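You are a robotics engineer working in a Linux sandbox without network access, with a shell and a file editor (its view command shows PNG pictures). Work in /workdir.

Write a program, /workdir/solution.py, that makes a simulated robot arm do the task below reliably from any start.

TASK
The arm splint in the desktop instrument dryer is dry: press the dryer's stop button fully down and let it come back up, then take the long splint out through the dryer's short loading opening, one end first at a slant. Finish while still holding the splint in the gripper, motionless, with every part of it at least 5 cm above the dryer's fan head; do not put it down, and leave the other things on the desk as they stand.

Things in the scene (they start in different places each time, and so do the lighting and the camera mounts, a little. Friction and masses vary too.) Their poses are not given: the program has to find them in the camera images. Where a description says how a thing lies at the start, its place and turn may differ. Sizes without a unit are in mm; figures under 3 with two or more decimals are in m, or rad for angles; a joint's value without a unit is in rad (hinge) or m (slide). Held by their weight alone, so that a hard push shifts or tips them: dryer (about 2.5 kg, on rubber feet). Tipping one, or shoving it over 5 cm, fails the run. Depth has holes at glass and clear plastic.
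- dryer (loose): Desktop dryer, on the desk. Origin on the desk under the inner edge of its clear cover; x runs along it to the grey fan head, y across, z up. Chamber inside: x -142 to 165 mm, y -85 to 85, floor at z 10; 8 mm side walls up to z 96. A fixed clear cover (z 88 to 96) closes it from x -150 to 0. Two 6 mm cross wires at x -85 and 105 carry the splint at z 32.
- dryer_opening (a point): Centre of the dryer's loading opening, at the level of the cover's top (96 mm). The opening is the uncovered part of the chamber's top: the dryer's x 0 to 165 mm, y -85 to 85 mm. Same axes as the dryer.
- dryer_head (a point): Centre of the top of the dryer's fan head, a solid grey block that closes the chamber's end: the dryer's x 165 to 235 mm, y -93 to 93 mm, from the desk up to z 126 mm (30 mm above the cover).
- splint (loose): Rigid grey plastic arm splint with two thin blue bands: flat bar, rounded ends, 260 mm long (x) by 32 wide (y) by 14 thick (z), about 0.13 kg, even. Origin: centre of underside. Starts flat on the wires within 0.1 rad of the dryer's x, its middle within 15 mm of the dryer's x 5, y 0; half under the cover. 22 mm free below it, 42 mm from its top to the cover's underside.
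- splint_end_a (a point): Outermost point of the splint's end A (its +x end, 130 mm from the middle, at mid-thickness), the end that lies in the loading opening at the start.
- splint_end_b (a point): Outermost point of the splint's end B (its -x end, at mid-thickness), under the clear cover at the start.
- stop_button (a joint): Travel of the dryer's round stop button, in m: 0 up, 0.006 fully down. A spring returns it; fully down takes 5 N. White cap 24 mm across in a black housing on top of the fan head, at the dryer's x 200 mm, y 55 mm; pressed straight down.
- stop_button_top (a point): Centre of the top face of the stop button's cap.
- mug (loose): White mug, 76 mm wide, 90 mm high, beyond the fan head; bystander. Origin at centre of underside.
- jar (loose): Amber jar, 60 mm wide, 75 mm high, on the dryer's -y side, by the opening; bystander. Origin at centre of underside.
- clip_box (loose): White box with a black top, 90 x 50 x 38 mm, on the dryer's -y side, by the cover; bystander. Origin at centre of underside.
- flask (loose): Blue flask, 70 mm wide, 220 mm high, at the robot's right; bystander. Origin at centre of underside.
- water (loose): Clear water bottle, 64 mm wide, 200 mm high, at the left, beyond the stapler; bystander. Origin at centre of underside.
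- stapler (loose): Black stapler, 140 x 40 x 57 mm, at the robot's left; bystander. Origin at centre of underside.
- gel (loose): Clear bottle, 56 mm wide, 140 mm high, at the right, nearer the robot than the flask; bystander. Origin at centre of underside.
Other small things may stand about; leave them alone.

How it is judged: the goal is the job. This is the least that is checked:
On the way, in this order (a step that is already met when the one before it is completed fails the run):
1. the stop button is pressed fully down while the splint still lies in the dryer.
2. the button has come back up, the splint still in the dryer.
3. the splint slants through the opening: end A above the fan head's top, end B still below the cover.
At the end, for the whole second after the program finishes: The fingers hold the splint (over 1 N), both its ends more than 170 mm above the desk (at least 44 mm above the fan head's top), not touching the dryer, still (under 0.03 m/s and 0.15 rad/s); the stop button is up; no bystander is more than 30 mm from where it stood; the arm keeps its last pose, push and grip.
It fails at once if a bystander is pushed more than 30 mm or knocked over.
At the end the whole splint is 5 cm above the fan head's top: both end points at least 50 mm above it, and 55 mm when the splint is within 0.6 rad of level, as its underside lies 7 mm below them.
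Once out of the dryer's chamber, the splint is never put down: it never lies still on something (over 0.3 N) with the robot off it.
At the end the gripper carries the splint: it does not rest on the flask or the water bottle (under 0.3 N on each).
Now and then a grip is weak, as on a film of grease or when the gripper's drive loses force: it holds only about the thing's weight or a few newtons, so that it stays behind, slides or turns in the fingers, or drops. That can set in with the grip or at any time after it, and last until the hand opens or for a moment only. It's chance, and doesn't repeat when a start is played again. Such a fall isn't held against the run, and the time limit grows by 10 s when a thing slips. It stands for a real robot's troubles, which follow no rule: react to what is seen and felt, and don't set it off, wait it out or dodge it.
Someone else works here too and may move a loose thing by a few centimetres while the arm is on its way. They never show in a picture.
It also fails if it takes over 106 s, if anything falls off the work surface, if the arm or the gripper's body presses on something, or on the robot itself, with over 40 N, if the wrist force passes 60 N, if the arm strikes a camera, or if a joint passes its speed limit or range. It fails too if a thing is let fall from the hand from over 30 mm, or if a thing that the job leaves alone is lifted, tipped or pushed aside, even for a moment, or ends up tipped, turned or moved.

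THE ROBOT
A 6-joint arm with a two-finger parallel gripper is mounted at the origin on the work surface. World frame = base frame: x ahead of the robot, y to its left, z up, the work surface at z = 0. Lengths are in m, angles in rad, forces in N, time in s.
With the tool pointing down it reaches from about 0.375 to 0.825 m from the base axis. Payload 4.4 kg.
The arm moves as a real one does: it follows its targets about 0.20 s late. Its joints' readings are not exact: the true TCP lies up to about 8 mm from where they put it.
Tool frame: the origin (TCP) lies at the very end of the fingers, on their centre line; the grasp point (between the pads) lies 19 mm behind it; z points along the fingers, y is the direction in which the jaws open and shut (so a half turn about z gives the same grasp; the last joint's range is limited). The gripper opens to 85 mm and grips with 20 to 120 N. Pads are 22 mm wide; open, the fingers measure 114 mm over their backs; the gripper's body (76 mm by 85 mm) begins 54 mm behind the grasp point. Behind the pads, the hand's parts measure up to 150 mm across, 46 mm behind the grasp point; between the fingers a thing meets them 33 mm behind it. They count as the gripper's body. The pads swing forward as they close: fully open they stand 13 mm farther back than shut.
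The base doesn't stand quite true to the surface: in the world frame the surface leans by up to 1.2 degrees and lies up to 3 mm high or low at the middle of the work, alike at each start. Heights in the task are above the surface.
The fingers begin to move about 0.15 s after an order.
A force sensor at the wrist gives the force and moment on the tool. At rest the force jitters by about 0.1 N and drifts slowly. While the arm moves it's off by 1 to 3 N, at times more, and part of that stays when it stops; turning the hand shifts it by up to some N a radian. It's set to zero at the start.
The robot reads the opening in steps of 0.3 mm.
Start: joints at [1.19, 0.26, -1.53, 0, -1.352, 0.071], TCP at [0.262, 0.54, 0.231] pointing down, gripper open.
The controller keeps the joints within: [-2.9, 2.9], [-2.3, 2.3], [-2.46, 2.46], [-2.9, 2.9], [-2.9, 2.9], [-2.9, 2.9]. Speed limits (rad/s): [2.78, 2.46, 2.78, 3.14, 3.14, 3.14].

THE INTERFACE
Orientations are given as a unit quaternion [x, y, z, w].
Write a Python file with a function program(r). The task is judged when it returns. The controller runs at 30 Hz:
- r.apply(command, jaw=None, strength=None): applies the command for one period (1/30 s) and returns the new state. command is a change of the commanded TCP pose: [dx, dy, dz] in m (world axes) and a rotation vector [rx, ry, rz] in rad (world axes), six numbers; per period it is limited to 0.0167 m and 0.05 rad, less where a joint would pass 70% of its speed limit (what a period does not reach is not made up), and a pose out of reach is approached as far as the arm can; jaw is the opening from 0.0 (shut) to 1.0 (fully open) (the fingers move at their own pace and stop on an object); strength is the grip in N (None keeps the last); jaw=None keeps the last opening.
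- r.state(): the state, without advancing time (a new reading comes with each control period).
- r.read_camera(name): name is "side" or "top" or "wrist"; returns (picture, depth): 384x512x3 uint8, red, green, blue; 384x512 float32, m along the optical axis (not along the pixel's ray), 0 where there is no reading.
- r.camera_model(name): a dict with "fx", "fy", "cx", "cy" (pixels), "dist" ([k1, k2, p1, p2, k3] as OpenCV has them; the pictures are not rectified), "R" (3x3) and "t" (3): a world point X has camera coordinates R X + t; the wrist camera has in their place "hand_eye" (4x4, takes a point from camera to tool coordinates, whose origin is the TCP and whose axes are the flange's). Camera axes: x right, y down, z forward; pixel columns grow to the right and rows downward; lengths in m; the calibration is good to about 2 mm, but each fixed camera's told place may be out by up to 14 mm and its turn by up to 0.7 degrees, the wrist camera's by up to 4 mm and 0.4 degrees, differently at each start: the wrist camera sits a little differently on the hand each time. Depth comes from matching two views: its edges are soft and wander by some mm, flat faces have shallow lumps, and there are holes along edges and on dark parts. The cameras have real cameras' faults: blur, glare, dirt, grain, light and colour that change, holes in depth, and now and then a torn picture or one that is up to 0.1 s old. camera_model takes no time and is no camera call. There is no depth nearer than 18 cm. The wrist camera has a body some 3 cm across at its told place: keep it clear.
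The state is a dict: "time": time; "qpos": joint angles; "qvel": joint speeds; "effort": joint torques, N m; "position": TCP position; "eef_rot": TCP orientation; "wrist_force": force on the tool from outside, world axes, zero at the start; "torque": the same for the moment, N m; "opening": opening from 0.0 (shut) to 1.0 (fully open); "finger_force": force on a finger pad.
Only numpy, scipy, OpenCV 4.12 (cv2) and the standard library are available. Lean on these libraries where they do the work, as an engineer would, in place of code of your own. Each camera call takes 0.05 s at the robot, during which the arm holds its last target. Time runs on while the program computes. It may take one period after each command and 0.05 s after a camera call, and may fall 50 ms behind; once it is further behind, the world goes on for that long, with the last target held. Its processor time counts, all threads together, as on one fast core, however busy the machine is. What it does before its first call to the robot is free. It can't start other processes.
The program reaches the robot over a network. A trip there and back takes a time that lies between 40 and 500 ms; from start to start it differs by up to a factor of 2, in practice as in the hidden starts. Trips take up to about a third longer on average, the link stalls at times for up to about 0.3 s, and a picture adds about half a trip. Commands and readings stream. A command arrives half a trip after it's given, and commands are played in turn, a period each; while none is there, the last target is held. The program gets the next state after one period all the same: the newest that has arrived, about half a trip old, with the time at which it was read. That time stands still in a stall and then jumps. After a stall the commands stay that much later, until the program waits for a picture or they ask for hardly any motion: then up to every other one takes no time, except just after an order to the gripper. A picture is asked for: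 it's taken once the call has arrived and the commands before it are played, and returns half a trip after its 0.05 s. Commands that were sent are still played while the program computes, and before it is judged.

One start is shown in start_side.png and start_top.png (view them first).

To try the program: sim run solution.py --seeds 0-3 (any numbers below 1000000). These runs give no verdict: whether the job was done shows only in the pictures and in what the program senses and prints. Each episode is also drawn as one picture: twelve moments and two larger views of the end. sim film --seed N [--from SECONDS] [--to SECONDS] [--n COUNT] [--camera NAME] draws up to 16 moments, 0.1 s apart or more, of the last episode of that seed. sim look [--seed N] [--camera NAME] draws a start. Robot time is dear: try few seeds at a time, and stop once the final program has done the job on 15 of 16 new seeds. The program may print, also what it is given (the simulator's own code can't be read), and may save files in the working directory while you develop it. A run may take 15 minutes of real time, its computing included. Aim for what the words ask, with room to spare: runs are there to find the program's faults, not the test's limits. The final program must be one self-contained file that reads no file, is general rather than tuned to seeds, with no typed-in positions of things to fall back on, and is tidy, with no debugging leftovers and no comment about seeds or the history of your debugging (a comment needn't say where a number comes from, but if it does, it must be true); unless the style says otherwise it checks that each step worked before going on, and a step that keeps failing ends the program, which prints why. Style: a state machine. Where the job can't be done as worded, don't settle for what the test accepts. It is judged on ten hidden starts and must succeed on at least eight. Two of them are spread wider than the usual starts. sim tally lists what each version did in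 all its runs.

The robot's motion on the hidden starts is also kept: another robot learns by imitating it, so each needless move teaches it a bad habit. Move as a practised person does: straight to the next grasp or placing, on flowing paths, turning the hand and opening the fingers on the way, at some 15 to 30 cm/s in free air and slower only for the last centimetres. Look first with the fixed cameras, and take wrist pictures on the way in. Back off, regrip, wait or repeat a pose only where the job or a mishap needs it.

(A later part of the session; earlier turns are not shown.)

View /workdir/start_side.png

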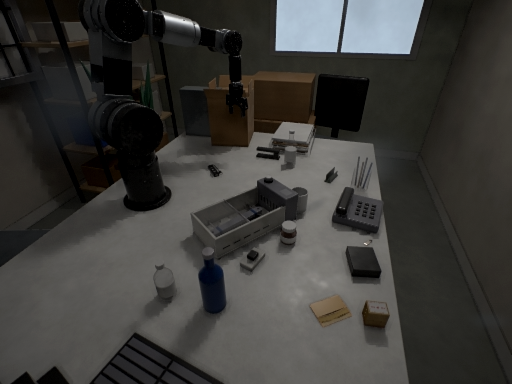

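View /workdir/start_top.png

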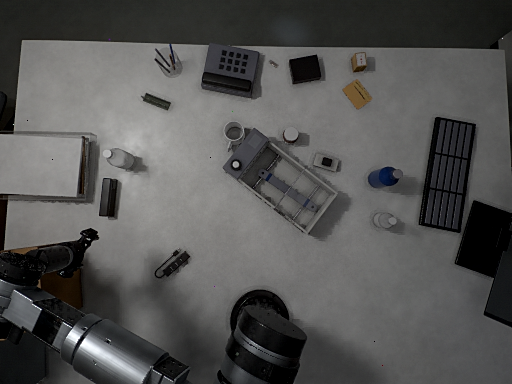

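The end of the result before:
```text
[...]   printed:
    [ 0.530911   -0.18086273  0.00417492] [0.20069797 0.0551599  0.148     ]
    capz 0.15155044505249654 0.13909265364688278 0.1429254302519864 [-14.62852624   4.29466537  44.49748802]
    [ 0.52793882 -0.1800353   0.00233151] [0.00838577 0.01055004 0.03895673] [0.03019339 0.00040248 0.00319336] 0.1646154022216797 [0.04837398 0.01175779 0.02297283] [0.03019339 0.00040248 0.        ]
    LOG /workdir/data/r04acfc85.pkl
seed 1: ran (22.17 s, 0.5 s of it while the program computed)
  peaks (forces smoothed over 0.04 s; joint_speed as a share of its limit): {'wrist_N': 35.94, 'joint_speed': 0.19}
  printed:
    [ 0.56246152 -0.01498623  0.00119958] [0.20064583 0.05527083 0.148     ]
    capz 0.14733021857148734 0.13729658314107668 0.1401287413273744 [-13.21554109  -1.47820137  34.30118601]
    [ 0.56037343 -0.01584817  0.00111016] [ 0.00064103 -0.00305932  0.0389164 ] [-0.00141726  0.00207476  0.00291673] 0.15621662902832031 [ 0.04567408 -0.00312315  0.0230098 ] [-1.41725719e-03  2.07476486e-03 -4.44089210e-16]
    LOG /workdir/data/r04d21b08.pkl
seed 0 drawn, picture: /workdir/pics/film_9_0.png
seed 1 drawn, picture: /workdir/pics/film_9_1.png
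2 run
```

```bash
cd /workdir; cat > lg.py <<'E'
import pickle,sys,numpy as np
np.set_printoptions(suppress=True,linewidth=200)
log,shots=pickle.load(open(sys.argv[1],'rb'));t0,t1,st=float(sys.argv[2]),float(sys.argv[3]),int(sys.argv[4])
p0=shots[0][2]['position']
print([(n,round(s['time'],2)) for n,_,s,_ in shots])
for s,c,j in [l for l in log if t0<=l[0]['time']<=t1][::st]:
    print('%.2f'%s['time'],'cz %.1f'%((c+p0)[2]*1e3),(s['position']*1e3).round(1),'F',s['wrist_force'].round(1),'T',s['torque'].round(3),'o %.1f ff %.1f'%(s['opening']*85,s['finger_force']))
E
python3 lg.py data/r04d21b08.pkl 4.5 23 3; python3 lg.py data/r04acfc85.pkl 7 14 3
```

View /workdir/pics/film_9_0.png

```text
[('top', 0.33), ('wrist', 3.75), ('wrist', 9.6), ('wrist', 12.42), ('wrist', 15.27), ('wrist', 19.53), ('side', 20.03)]
4.50 cz 156.7 [557.7 187.8 203.2] F [0.2 0.2 0.8] T [0.001 0.001 0.009] o 0.0 ff 0.0
4.59 cz 154.6 [560.3 188.9 198.6] F [-0.  -0.2  0.8] T [-0.     0.019  0.004] o 0.0 ff 0.0
4.70 cz 154.0 [564.2 190.5 189.4] F [ 0.7 -0.8 -0.2] T [-0.023  0.006 -0.008] o 0.0 ff 0.0
4.78 cz 153.5 [565.9 192.3 179.4] F [ 0.5 -0.3 -0. ] T [ 0.004 -0.024 -0.002] o 0.0 ff 0.0
4.89 cz 153.0 [565.4 193.  165.4] F [ 0.3  0.  -0.6] T [ 0.003 -0.006 -0.002] o 0.0 ff 0.0
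4.99 cz 152.5 [564.6 193.6 156.6] F [-0.2 -0.1 -0.1] T [-0.    -0.002 -0.018] o 0.0 ff 0.0
5.10 cz 152.0 [565.3 194.3 153.9] F [ 0.2  0.6 -0.3] T [ 0.006  0.001 -0.01 ] o 0.0 ff 0.0
5.19 cz 151.5 [566.2 194.7 154. ] F [0.1 0.3 0.6] T [ 0.012 -0.005  0.003] o 0.0 ff 0.0
5.30 cz 151.0 [566.8 194.9 154. ] F [0.1 0.3 0.3] T [ 0.01  -0.003  0.004] o 0.0 ff 0.0
5.38 cz 150.5 [566.9 194.9 153.8] F [0.1 0.3 0.3] T [ 0.014 -0.009  0.004] o 0.0 ff 0.0
5.50 cz 150.0 [566.4 194.7 152.9] F [ 0.  -0.   0.1] T [0.012 0.017 0.002] o 0.0 ff 0.0
5.57 cz 149.5 [566.3 194.6 152.6] F [0.3 0.4 0.3] T [ 0.019 -0.002 -0.006] o 0.0 ff 0.0
5.69 cz 149.0 [566.6 194.7 152.5] F [-0.1  0.1  0.1] T [ 0.013 -0.007 -0.003] o 0.0 ff 0.0
5.79 cz 148.5 [566.8 194.8 152.4] F [-0.1  0.1  0.2] T [-0.    -0.006  0.002] o 0.0 ff 0.0
5.88 cz 148.0 [566.9 194.8 152.2] F [-0.1  0.2  0.1] T [ 0.004 -0.007  0.005] o 0.0 ff 0.0
6.00 cz 147.5 [566.9 194.9 151.9] F [-0.5 -0.   0.3] T [0.01  0.005 0.008] o 0.0 ff 0.0
6.09 cz 147.0 [567.  194.9 151.7] F [-0.1  0.3  0.2] T [ 0.008  0.004 -0.008] o 0.0 ff 0.0
6.20 cz 146.5 [567.  194.9 151. ] F [-0.4  0.5  0.3] T [ 0.005 -0.011  0.003] o 0.0 ff 0.0
6.30 cz 146.0 [566.7 194.8 149.8] F [-0.1  0.3 -0.1] T [-0.001  0.015  0.014] o 0.0 ff 0.0
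6.40 cz 145.5 [566.5 194.7 148.6] F [-0.2  0.4  0.3] T [0.016 0.006 0.008] o 0.0 ff 0.0
6.48 cz 145.0 [566.4 194.7 148. ] F [ 0.2  0.2 -0.2] T [ 0.021  0.022 -0.017] o 0.0 ff 0.0
6.58 cz 144.5 [566.5 194.7 147.6] F [0.2 0.3 0.1] T [0.011 0.006 0.003] o 0.0 ff 0.0
6.71 cz 144.0 [566.6 194.7 147.2] F [0.  0.2 0.4] T [0.004 0.001 0.013] o 0.0 ff 0.0
6.81 cz 143.5 [566.6 194.8 146.8] F [0.2 0.5 1.3] T [-0.004  0.03  -0.006] o 0.0 ff 0.7
6.90 cz 143.0 [566.6 194.7 146.4] F [0.  0.2 1.5] T [-0.033  0.058  0.001] o 0.0 ff 0.8
6.94 cz 142.5 [566.6 194.7 146.2] F [0.2 0.3 1.8] T [-0.044  0.049  0.003] o 0.0 ff 0.9
7.08 cz 142.0 [566.6 194.7 145.3] F [ 0.3 -0.2  2.5] T [-0.067  0.004 -0.009] o 0.0 ff 1.1
7.20 cz 141.5 [566.6 194.7 144.7] F [ 0.1 -0.4  2.6] T [-0.09 -0.   -0.  ] o 0.0 ff 1.3
7.28 cz 141.0 [566.6 194.7 144.3] F [ 0.3 -0.6  2.8] T [-0.105 -0.031 -0.009] o 0.0 ff 1.4
7.39 cz 140.5 [566.6 194.7 143.8] F [ 0.1 -0.9  3.3] T [-0.142 -0.033  0.01 ] o 0.0 ff 1.5
7.47 cz 140.0 [566.6 194.7 143.4] F [ 0.1 -0.7  3.7] T [-0.16  -0.038  0.006] o 0.0 ff 1.7
7.60 cz 139.5 [566.6 194.7 142.8] F [ 0.3 -0.7  3.9] T [-0.191 -0.068  0.007] o 0.0 ff 1.8
7.68 cz 139.0 [566.6 194.7 142.3] F [ 0.6 -1.2  4.3] T [-0.222 -0.08  -0.011] o 0.0 ff 2.0
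7.78 cz 138.5 [566.6 194.7 141.8] F [ 0.6 -1.2  4.7] T [-0.24  -0.095  0.006] o 0.0 ff 2.1
7.90 cz 138.0 [566.6 194.7 141.2] F [ 0.7 -1.2  4.8] T [-0.266 -0.109  0.001] o 0.0 ff 2.3
8.00 cz 137.5 [566.6 194.7 140.7] F [ 0.8 -1.3  6.4] T [-0.287 -0.11  -0.005] o 0.0 ff 3.0
8.10 cz 137.3 [566.6 194.7 140.5] F [-1.4 -1.5 15.7] T [-0.34   0.329 -0.013] o 0.0 ff 7.6
8.19 cz 137.3 [566.7 194.8 140.5] F [-3.3 -2.1 17.8] T [-0.509  0.709 -0.026] o 0.0 ff 8.7
8.31 cz 137.3 [566.8 194.7 140.4] F [-7.4  0.7 22.8] T [ 0.058  1.497 -0.014] o -0.0 ff 11.2
8.38 cz 137.3 [566.9 194.7 140.3] F [-9.   0.2 26.7] T [-0.037  1.774 -0.012] o -0.0 ff 13.1
8.48 cz 137.3 [566.9 194.7 140.2] F [-10.9  -0.3  31.7] T [-0.154  2.19  -0.036] o -0.0 ff 15.8
8.60 cz 137.3 [566.9 194.8 140.1] F [-12.1  -0.6  33.7] T [-0.224  2.403 -0.026] o -0.0 ff 16.7
8.71 cz 137.3 [566.9 194.7 140.1] F [-12.4  -1.   33.8] T [-0.272  2.47  -0.029] o -0.0 ff 16.8
8.81 cz 137.3 [567.  194.7 140.1] F [-12.5  -0.8  33.9] T [-0.291  2.485 -0.025] o -0.0 ff 16.8
8.91 cz 137.3 [567.  194.7 140.1] F [-12.6  -1.   33.8] T [-0.283  2.504 -0.029] o -0.0 ff 16.8
9.00 cz 137.3 [567.  194.7 140.1] F [-12.6  -1.   34.1] T [-0.29   2.501 -0.033] o -0.0 ff 16.8
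9.68 cz 137.3 [567.  194.7 140.1] F [-12.7  -0.9  33.9] T [-0.298  2.502 -0.03 ] o -0.0 ff 16.8
9.78 cz 137.5 [567.  194.7 140.1] F [-12.5  -1.   33.9] T [-0.289  2.502 -0.03 ] o -0.0 ff 16.8
9.87 cz 138.3 [567.  194.7 140.1] F [-12.6  -1.   33.9] T [-0.287  2.504 -0.034] o -0.0 ff 16.8
9.97 cz 139.7 [567.  194.7 140.1] F [-12.7  -1.   34. ] T [-0.283  2.515 -0.037] o -0.0 ff 16.8
10.06 cz 141.6 [567.  194.7 140.1] F [-12.7  -0.9  33.9] T [-0.291  2.501 -0.02 ] o -0.0 ff 16.8
10.13 cz 143.6 [567.  194.7 140.1] F [-12.8  -0.9  34. ] T [-0.277  2.509 -0.045] o -0.0 ff 16.8
10.25 cz 145.6 [567.  194.7 140.1] F [-12.7  -1.   33.9] T [-0.293  2.501 -0.035] o -0.0 ff 16.8
10.36 cz 148.0 [566.9 194.7 140.1] F [-12.7  -0.9  33.9] T [-0.295  2.495 -0.032] o -0.0 ff 16.8
10.43 cz 152.7 [567.  194.7 140.1] F [-12.6  -0.9  34.1] T [-0.3    2.502 -0.03 ] o -0.0 ff 16.8
10.57 cz 160.4 [567.  194.7 140.2] F [-12.7  -1.   34. ] T [-0.295  2.503 -0.027] o -0.0 ff 16.8
10.68 cz 168.2 [566.8 194.7 140.1] F [-7.9  1.5 32.5] T [ 0.246  1.526 -0.01 ] o 0.0 ff 16.1
10.78 cz 172.6 [566.5 194.6 140.2] F [ 1.3  6.9 30. ] T [ 1.285 -0.259  0.002] o 0.0 ff 15.0
10.86 cz 173.7 [566.2 194.4 140.6] F [10.4  9.3 12.7] T [ 1.628 -1.902  0.029] o 0.0 ff 6.1
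10.96 cz 172.8 [563.1 193.  142. ] F [3.5 1.8 4.3] T [ 0.295 -0.676  0.   ] o 0.0 ff 2.0
11.07 cz 169.5 [561.1 191.8 148.6] F [-1.1  0.7  0.2] T [0.036 0.028 0.006] o 0.0 ff 0.0
11.17 cz 164.3 [564.1 187.4 158.5] F [-0.2  0.9  0.1] T [ 0.064  0.009 -0.006] o 9.4 ff 0.0
11.28 cz 158.4 [570.6 172.5 170.3] F [0.2 1.3 0.7] T [0.033 0.015 0.003] o 26.9 ff 0.0
11.36 cz 152.8 [575.  159.1 175.3] F [0.7 0.8 0.4] T [ 0.007  0.007 -0.003] o 38.0 ff 0.0
11.47 cz 148.5 [580.9 137.1 178.7] F [ 1.2 -0.2 -0.1] T [ 0.004 -0.037 -0.021] o 51.9 ff 0.0
11.55 cz 146.3 [580.3 122.4 175.8] F [ 0.4 -0.4  1.6] T [ 0.016 -0.037  0.001] o 51.9 ff 0.0
11.68 cz 145.8 [578.1  98.3 165.3] F [-0.7 -0.6 -0.3] T [0.007 0.006 0.005] o 51.9 ff 0.0
11.77 cz 145.7 [577.3  84.2 159.2] F [0.2 0.2 0.3] T [ 0.012  0.008 -0.007] o 51.9 ff 0.0
11.88 cz 145.7 [577.7  67.4 153.5] F [-0.5  0.1  0.4] T [-0.031 -0.     0.01 ] o 51.9 ff 0.0
12.57 cz 145.7 [579.5  44.3 147.1] F [0.1 0.4 0.6] T [0.014 0.005 0.009] o 51.9 ff 0.0
12.68 cz 144.0 [579.5  44.1 147.1] F [0.  0.4 0.6] T [ 0.003 -0.008  0.008] o 51.9 ff 0.0
12.79 cz 136.6 [579.5  43.9 147.1] F [-0.1  0.5  0.5] T [0.01  0.001 0.007] o 51.9 ff 0.0
12.90 cz 122.6 [579.5  43.8 147.1] F [0.1 0.6 0.5] T [ 0.015 -0.006  0.006] o 51.9 ff 0.0
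12.99 cz 105.8 [579.5  43.8 147.1] F [0.1 0.4 0.6] T [ 0.019  0.006 -0.003] o 51.9 ff 0.0
13.10 cz 89.6 [580.   43.6 146.6] F [-0.1  0.6  0.5] T [0.013 0.007 0.019] o 51.9 ff 0.0
13.18 cz 74.1 [580.7  42.9 145.1] F [0.  0.9 1.1] T [0.028 0.003 0.004] o 51.9 ff 0.0
13.26 cz 59.9 [581.2  41.1 139.7] F [0.8 1.  0.6] T [0.004 0.001 0.002] o 51.9 ff 0.0
13.38 cz 48.2 [579.6  36.  122.3] F [ 0.   0.8 -0.1] T [ 0.015 -0.001  0.002] o 51.9 ff 0.0
13.45 cz 39.7 [577.8  33.1 110.4] F [-0.4 -0.9  0.7] T [-0.     0.003  0.005] o 51.9 ff 0.0
13.59 cz 32.7 [575.5  28.9  85.7] F [-0.3 -0.8 -0.6] T [-0.013  0.002  0.008] o 51.9 ff 0.0
13.68 cz 27.1 [575.4  27.9  71.8] F [ 0.6 -0.4 -0.4] T [-0.001  0.003 -0.005] o 51.9 ff 0.0
13.77 cz 24.3 [575.6  27.8  60.8] F [ 1.  -0.1 -0.4] T [-0.003 -0.001 -0.016] o 51.9 ff 0.0
13.90 cz 23.7 [575.4  27.8  47. ] F [ 0.2  0.2 -0.3] T [0.013 0.015 0.001] o 51.9 ff 0.0
13.98 cz 23.6 [575.9  27.8  41.5] F [0.1 0.4 0.4] T [ 0.009  0.007 -0.001] o 51.9 ff 0.0
14.09 cz 23.6 [577.   27.8  35.8] F [0.4 0.4 0.3] T [ 0.011 -0.004 -0.01 ] o 51.9 ff 0.0
14.16 cz 23.6 [577.3  27.8  32.5] F [0.5 0.5 0.8] T [ 0.012 -0.023 -0.004] o 51.9 ff 0.0
14.28 cz 23.6 [576.6  27.6  27. ] F [-0.4  0.2  0.1] T [-0.013  0.004  0.006] o 51.9 ff 0.0
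14.38 cz 23.6 [576.2  27.5  24.6] F [-0.2  0.1 -0. ] T [ 0.003  0.012 -0.004] o 51.9 ff 0.0
14.48 cz 23.6 [576.4  27.6  24.2] F [-0.1  0.4 -0.3] T [-0.007 -0.005 -0.003] o 38.9 ff 0.0
14.60 cz 23.6 [576.7  27.6  24.3] F [ 2.3 -0.8 18.6] T [-0.239 -0.426 -0.051] o 30.3 ff 78.3
14.70 cz 23.6 [576.7  27.6  24.3] F [ 2.5 -0.7 18.6] T [-0.245 -0.422 -0.033] o 30.3 ff 78.3
15.38 cz 23.7 [576.7  27.6  24.3] F [ 2.4 -0.8 18.6] T [-0.246 -0.434 -0.029] o 30.3 ff 78.3
15.49 cz 24.4 [576.7  27.6  24.3] F [ 2.4 -0.8 18.5] T [-0.236 -0.434 -0.047] o 30.3 ff 78.3
15.53 cz 27.7 [576.7  27.6  24.3] F [ 2.4 -0.8 18.5] T [-0.242 -0.411 -0.039] o 30.3 ff 78.3
15.69 cz 34.4 [576.7  27.6  24.3] F [ 2.5 -0.8 18.5] T [-0.239 -0.416 -0.036] o 30.3 ff 78.3
15.78 cz 43.6 [576.7  27.6  24.3] F [ 2.2 -0.9 18.4] T [-0.238 -0.423 -0.051] o 30.3 ff 78.3
15.88 cz 52.7 [576.7  27.6  24.3] F [ 2.3 -0.8 18.6] T [-0.244 -0.417 -0.046] o 30.3 ff 78.3
15.97 cz 60.1 [576.7  27.5  24.3] F [ 2.4 -0.8 18.5] T [-0.251 -0.426 -0.039] o 30.3 ff 78.3
16.02 cz 66.8 [576.7  27.6  24.4] F [ 1.8 -1.1 13.2] T [-0.272 -0.361 -0.011] o 30.3 ff 77.9
16.18 cz 72.8 [576.6  29.9  28.9] F [-0.6  0.8 -1.2] T [ 0.018 -0.013  0.002] o 30.3 ff 79.0
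16.29 cz 78.0 [576.4  34.8  38.1] F [ 0.2  0.5 -0.9] T [ 0.009  0.01  -0.013] o 30.3 ff 79.0
16.38 cz 82.5 [579.   40.2  48.3] F [ 0.4  0.5 -0.7] T [-0.021 -0.     0.004] o 30.3 ff 79.0
16.48 cz 86.6 [581.7  45.5  57.7] F [-0.5  0.3 -1.6] T [-0.064  0.023  0.002] o 30.3 ff 79.0
16.58 cz 90.2 [583.6  50.8  66.4] F [-0.   0.1 -1. ] T [-0.096  0.033 -0.005] o 30.3 ff 79.0
16.68 cz 93.5 [584.5  54.5  72.3] F [ 0.4 -0.1 -0.4] T [-0.135  0.055 -0.012] o 30.3 ff 79.0
16.76 cz 97.5 [584.9  56.9  76.1] F [ 0.2  0.1 -0.9] T [-0.177  0.061  0.005] o 30.3 ff 79.0
16.88 cz 103.3 [585.6  60.6  81.7] F [ 0.3 -0.1 -0.8] T [-0.203  0.075 -0.004] o 30.3 ff 79.0
16.98 cz 110.6 [586.3  63.5  85.5] F [-0.2 -0.3 -0.6] T [-0.237  0.075  0.012] o 30.3 ff 79.0
17.08 cz 118.0 [587.4  67.6  89.8] F [-0.  -0.3 -1.5] T [-0.262  0.088 -0.02 ] o 30.3 ff 79.0
17.15 cz 124.8 [588.1  70.7  92.2] F [ 0.6  0.7 -1.2] T [-0.273  0.093 -0.009] o 30.3 ff 79.0
17.29 cz 130.8 [590.1  79.1  97.7] F [ 0.4 -0.6 -1.3] T [-0.336  0.107 -0.004] o 30.3 ff 79.0
17.38 cz 136.3 [591.1  85.5 101.7] F [-0.2 -0.6 -2.2] T [-0.378  0.117 -0.007] o 30.3 ff 79.0
17.43 cz 142.3 [591.5  89.3 104. ] F [-0.1 -0.4 -1.4] T [-0.388  0.124 -0.018] o 30.3 ff 79.0
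17.59 cz 150.1 [591.6 101.  111.9] F [-0.3  0.3 -1.6] T [-0.424  0.162  0.015] o 30.3 ff 79.0
17.68 cz 160.9 [594.  106.9 118. ] F [-0.4 -0.5 -1.5] T [-0.433  0.16   0.001] o 30.3 ff 79.1
17.77 cz 175.1 [598.9 115.9 126.5] F [-0.5 -0.2 -0.8] T [-0.415  0.113 -0.005] o 30.3 ff 79.1
17.89 cz 192.3 [604.6 130.4 137. ] F [ 1.   1.  -0.3] T [-0.381  0.126 -0.004] o 30.3 ff 79.1
17.98 cz 211.8 [606.7 139.6 142.5] F [-0.1  0.3 -1.2] T [-0.385  0.116  0.   ] o 30.3 ff 79.1
18.07 cz 231.8 [607.8 146.3 147.8] F [ 0.5  1.  -0.6] T [-0.385  0.135  0.001] o 30.3 ff 79.1
18.16 cz 251.8 [608.8 151.3 154.6] F [ 0.2  0.5 -1.4] T [-0.405  0.129  0.006] o 30.3 ff 79.1
18.28 cz 271.5 [610.2 155.9 170.5] F [ 0.4  0.7 -1.3] T [-0.444  0.142  0.005] o 30.3 ff 79.0
18.38 cz 286.0 [611.1 158.2 188.2] F [ 0.4 -0.2 -1.2] T [-0.441  0.126 -0.013] o 30.3 ff 79.0
18.48 cz 290.1 [612.1 159.5 207.3] F [-0.   0.4 -0.4] T [-0.405  0.142  0.004] o 30.3 ff 79.0
18.59 cz 290.2 [612.8 158.5 231.8] F [-0.2  0.7 -1.2] T [-0.431  0.133 -0.015] o 30.3 ff 79.1
18.66 cz 290.2 [612.9 158.7 245.2] F [ 0.2 -0.4 -1.2] T [-0.414  0.143 -0.009] o 30.3 ff 79.1
18.77 cz 290.2 [612.8 159.1 267.1] F [-0.8  0.8 -0.3] T [-0.425  0.145  0.005] o 30.3 ff 79.1
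18.88 cz 290.2 [613.4 159.1 283.1] F [ 0.1 -0.3  0.5] T [-0.39   0.119 -0.012] o 30.3 ff 79.1
18.98 cz 290.2 [613.5 159.1 289.7] F [ 0.4  0.4 -0.2] T [-0.382  0.125 -0.011] o 30.3 ff 79.1
20.07 cz 290.2 [611.9 158.8 290.9] F [-0.3 -0.2 -1. ] T [-0.439  0.136  0.002] o 30.3 ff 79.1
20.19 cz 290.2 [612.1 158.8 291.3] F [ 0.1  0.1 -1.3] T [-0.423  0.145  0.007] o 30.3 ff 79.1
20.28 cz 290.2 [612.1 158.8 291.2] F [ 0.   0.1 -1.2] T [-0.447  0.156  0.   ] o 30.3 ff 79.1
20.38 cz 290.2 [612.1 158.8 291.2] F [ 0.3  0.1 -1. ] T [-0.433  0.142 -0.006] o 30.3 ff 79.1
20.48 cz 290.2 [612.1 158.8 291.2] F [ 0.1  0.1 -1.2] T [-0.433  0.143 -0.011] o 30.3 ff 79.1
[('top', 0.53), ('wrist', 5.2), ('wrist', 11.77), ('wrist', 15.17), ('wrist', 18.32), ('wrist', 22.86), ('side', 23.68)]
7.00 cz 153.9 [675.6 -29.9 159.3] F [-0.1  0.3  0. ] T [0.014 0.004 0.01 ] o 0.0 ff 0.0
7.09 cz 153.4 [675.6 -30.  158.9] F [-0.3  0.3  0. ] T [ 0.015  0.002 -0.008] o 0.0 ff 0.0
7.21 cz 152.9 [675.6 -29.9 158.5] F [-0.1  0.3  0.1] T [ 0.014 -0.005  0.007] o 0.0 ff 0.0
7.27 cz 152.4 [675.6 -29.9 158.2] F [-0.1  0.4 -0. ] T [0.023 0.003 0.008] o 0.0 ff 0.0
7.35 cz 151.9 [675.6 -29.9 157.5] F [0.4 0.  0.2] T [-0.014  0.005 -0.009] o 0.0 ff 0.0
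7.53 cz 151.4 [675.2 -29.9 155.5] F [ 0.5  0.2 -0.1] T [ 0.005 -0.017  0.   ] o 0.0 ff 0.0
7.62 cz 150.9 [675.2 -29.9 154.9] F [ 0.4  0.2 -0.4] T [ 0.008 -0.012 -0.003] o 0.0 ff 0.0
7.70 cz 150.4 [675.2 -29.9 154.6] F [ 0.4  0.2 -0.1] T [ 0.02  -0.015 -0.003] o 0.0 ff 0.0
7.83 cz 149.9 [675.3 -29.9 154.3] F [ 0.5  0.3 -0.2] T [ 0.001 -0.019  0.   ] o 0.0 ff 0.0
7.92 cz 149.4 [675.3 -29.9 153.9] F [0.5 0.4 0.1] T [-0.004 -0.013 -0.006] o 0.0 ff 0.0
8.02 cz 148.9 [675.3 -29.9 153.4] F [ 0.3 -0.1  0.1] T [ 0.004 -0.01  -0.004] o 0.0 ff 0.0
8.11 cz 148.4 [675.3 -29.9 152.8] F [0.5 0.2 0.1] T [-0.004 -0.02  -0.01 ] o 0.0 ff 0.0
8.22 cz 147.9 [675.3 -29.9 152.2] F [0.1 0.1 0.2] T [ 0.004 -0.009 -0.002] o 0.0 ff 0.0
8.32 cz 147.4 [675.3 -29.9 151.7] F [0.1 0.  0.3] T [ 0.002  0.001 -0.006] o 0.0 ff 0.0
8.42 cz 146.9 [675.3 -29.9 151.2] F [-0.  -0.   0.3] T [0.003 0.003 0.01 ] o 0.0 ff 0.0
8.47 cz 146.4 [675.3 -29.9 151. ] F [-0.  -0.1  0.3] T [ 0.003 -0.001 -0.001] o 0.0 ff 0.0
8.57 cz 145.9 [675.3 -29.9 150.5] F [0.3 0.1 0.1] T [ 0.007 -0.003 -0.009] o 0.0 ff 0.0
8.72 cz 145.4 [675.3 -29.9 149.8] F [ 0.1 -0.   1.7] T [ 0.014  0.001 -0.01 ] o -0.0 ff 0.7
8.82 cz 144.9 [675.3 -29.9 149.3] F [-0.4  0.1  1.5] T [-0.003  0.086 -0.003] o -0.0 ff 0.8
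8.91 cz 144.4 [675.3 -29.9 148.9] F [-0.4 -0.2  2. ] T [-0.02   0.109 -0.003] o -0.0 ff 0.9
9.02 cz 143.9 [675.3 -29.9 148.4] F [-0.6 -0.3  2.4] T [-0.05   0.104 -0.003] o -0.0 ff 1.1
9.12 cz 143.4 [675.3 -29.9 147.8] F [-0.5 -0.5  2.8] T [-0.1    0.102 -0.006] o -0.0 ff 1.3
9.22 cz 142.9 [675.3 -29.9 147.3] F [-0.7 -0.7  2.8] T [-0.11   0.11   0.013] o -0.0 ff 1.4
9.32 cz 142.4 [675.3 -30.  146.8] F [-0.4 -0.6  3.4] T [-0.131  0.1   -0.003] o -0.0 ff 1.6
9.38 cz 141.9 [675.3 -30.  146.5] F [-0.2 -0.6  3.5] T [-0.131  0.097 -0.006] o -0.0 ff 1.6
9.45 cz 141.4 [675.3 -30.  146.2] F [-0.5 -0.8  3.6] T [-0.16   0.102  0.006] o -0.0 ff 1.7
9.60 cz 140.9 [675.3 -30.  145.4] F [-0.3 -1.2  4.2] T [-0.206  0.097 -0.015] o 0.0 ff 2.0
9.72 cz 140.4 [675.3 -29.9 144.8] F [-0.5 -1.4  4.1] T [-0.248  0.096  0.001] o 0.0 ff 2.1
9.82 cz 139.9 [675.4 -29.9 144.3] F [-0.2 -1.5  4.6] T [-0.264  0.1    0.003] o 0.0 ff 2.3
9.91 cz 139.4 [675.3 -29.9 143.9] F [-0.5 -1.5  5. ] T [-0.283  0.098  0.009] o 0.0 ff 2.4
10.01 cz 139.1 [675.4 -29.9 143.7] F [-2.2 -1.3 13.9] T [-0.205  0.456 -0.006] o 0.0 ff 6.8
10.08 cz 139.1 [675.4 -30.  143.6] F [-3.8 -1.2 14.8] T [-0.241  0.771 -0.002] o 0.0 ff 7.3
10.19 cz 139.1 [675.5 -30.  143.5] F [-6.  -1.2 18.2] T [-0.253  1.245 -0.008] o 0.0 ff 8.9
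10.29 cz 139.1 [675.6 -29.9 143.4] F [-8.2 -1.5 22.9] T [-0.243  1.659 -0.014] o 0.0 ff 11.3
10.35 cz 139.1 [675.6 -30.  143.4] F [-9.5 -1.4 25.4] T [-0.242  1.908 -0.015] o 0.0 ff 12.6
10.50 cz 139.1 [675.6 -30.  143.2] F [-11.6  -0.8  33.3] T [-0.205  2.35  -0.015] o 0.0 ff 16.4
10.62 cz 139.1 [675.7 -30.1 142.9] F [-12.8   4.2  44.1] T [ 0.784  2.56  -0.015] o 0.0 ff 21.9
10.71 cz 139.1 [675.7 -30.1 142.9] F [-13.9   4.   44.2] T [ 0.784  2.766 -0.005] o 0.0 ff 22.0
10.81 cz 139.1 [675.7 -30.1 142.9] F [-14.6   4.   44.4] T [ 0.762  2.924 -0.029] o 0.0 ff 22.0
10.92 cz 139.1 [675.8 -30.1 142.9] F [-14.8   4.   44.4] T [ 0.746  2.958 -0.019] o 0.0 ff 22.0
11.80 cz 139.1 [675.8 -30.1 142.9] F [-14.9   4.   44.5] T [ 0.757  2.994 -0.022] o 0.0 ff 22.0
11.93 cz 139.2 [675.7 -30.1 142.9] F [-15.2   3.9  44.4] T [ 0.744  2.992 -0.019] o 0.0 ff 22.0
12.03 cz 139.7 [675.8 -30.1 142.9] F [-15.    3.9  44.4] T [ 0.748  2.994 -0.032] o 0.0 ff 22.0
12.13 cz 140.9 [675.8 -30.1 142.9] F [-15.1   4.   44.3] T [ 0.747  3.002 -0.024] o 0.0 ff 22.0
12.21 cz 142.7 [675.8 -30.1 142.9] F [-15.2   4.   44.5] T [ 0.74   3.002 -0.018] o 0.0 ff 22.0
12.28 cz 144.7 [675.8 -30.1 142.9] F [-15.    3.9  44.3] T [ 0.75   3.002 -0.02 ] o 0.0 ff 22.0
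12.38 cz 146.7 [675.8 -30.1 142.9] F [-15.    4.1  44.2] T [ 0.739  2.998 -0.016] o -0.0 ff 22.0
12.53 cz 148.7 [675.8 -30.1 142.9] F [-15.    4.   44.3] T [ 0.743  2.995 -0.017] o 0.0 ff 22.0
12.60 cz 150.8 [675.8 -30.1 142.9] F [-14.8   3.9  44.4] T [ 0.753  2.993 -0.027] o 0.0 ff 22.0
12.71 cz 153.9 [675.7 -30.1 142.9] F [-14.9   4.   44.4] T [ 0.747  2.989 -0.017] o 0.0 ff 22.0
12.81 cz 160.2 [675.8 -30.1 142.9] F [-14.8   4.3  44.4] T [ 0.761  2.994 -0.013] o 0.0 ff 22.0
12.93 cz 168.4 [675.7 -30.1 142.9] F [-15.    4.   44.4] T [ 0.757  2.989 -0.024] o 0.0 ff 22.0
13.03 cz 174.8 [675.6 -30.1 143. ] F [-8.8  4.3 43. ] T [ 0.883  1.775 -0.017] o 0.0 ff 21.4
13.13 cz 177.4 [675.3 -30.1 143. ] F [ 1.1  5.9 41.7] T [ 1.108 -0.211 -0.007] o 0.0 ff 20.7
13.23 cz 177.5 [675.1 -30.1 143.2] F [10.7  6.6 32.8] T [ 1.259 -2.085  0.014] o 0.0 ff 16.4
13.33 cz 175.4 [673.6 -30.2 144.1] F [ 4.7 -0.   4.6] T [-0.021 -0.968  0.01 ] o 0.0 ff 2.3
13.40 cz 171.0 [671.8 -30.2 145.2] F [4.1 0.2 3.7] T [-0.003 -0.826  0.008] o 0.0 ff 2.0
13.52 cz 165.3 [669.7 -30.2 150.5] F [-0.7  1.3 -0.2] T [ 0.062  0.031 -0.003] o 13.3 ff 0.1
13.62 cz 159.3 [669.7 -31.4 159.7] F [-0.1  1.1 -1.1] T [ 0.046 -0.022  0.002] o 28.0 ff 0.0
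13.72 cz 154.1 [670.1 -39.5 172.6] F [0.4 1.5 0.1] T [ 0.059 -0.058  0.007] o 43.0 ff 0.0
13.83 cz 150.6 [662.5 -57.  182.1] F [-0.  -0.7  1. ] T [-0.004 -0.044 -0.005] o 51.9 ff 0.0
13.93 cz 149.3 [648.3 -72.4 181.8] F [-0.3 -1.   0.6] T [-0.014 -0.017  0.005] o 51.9 ff 0.0
```

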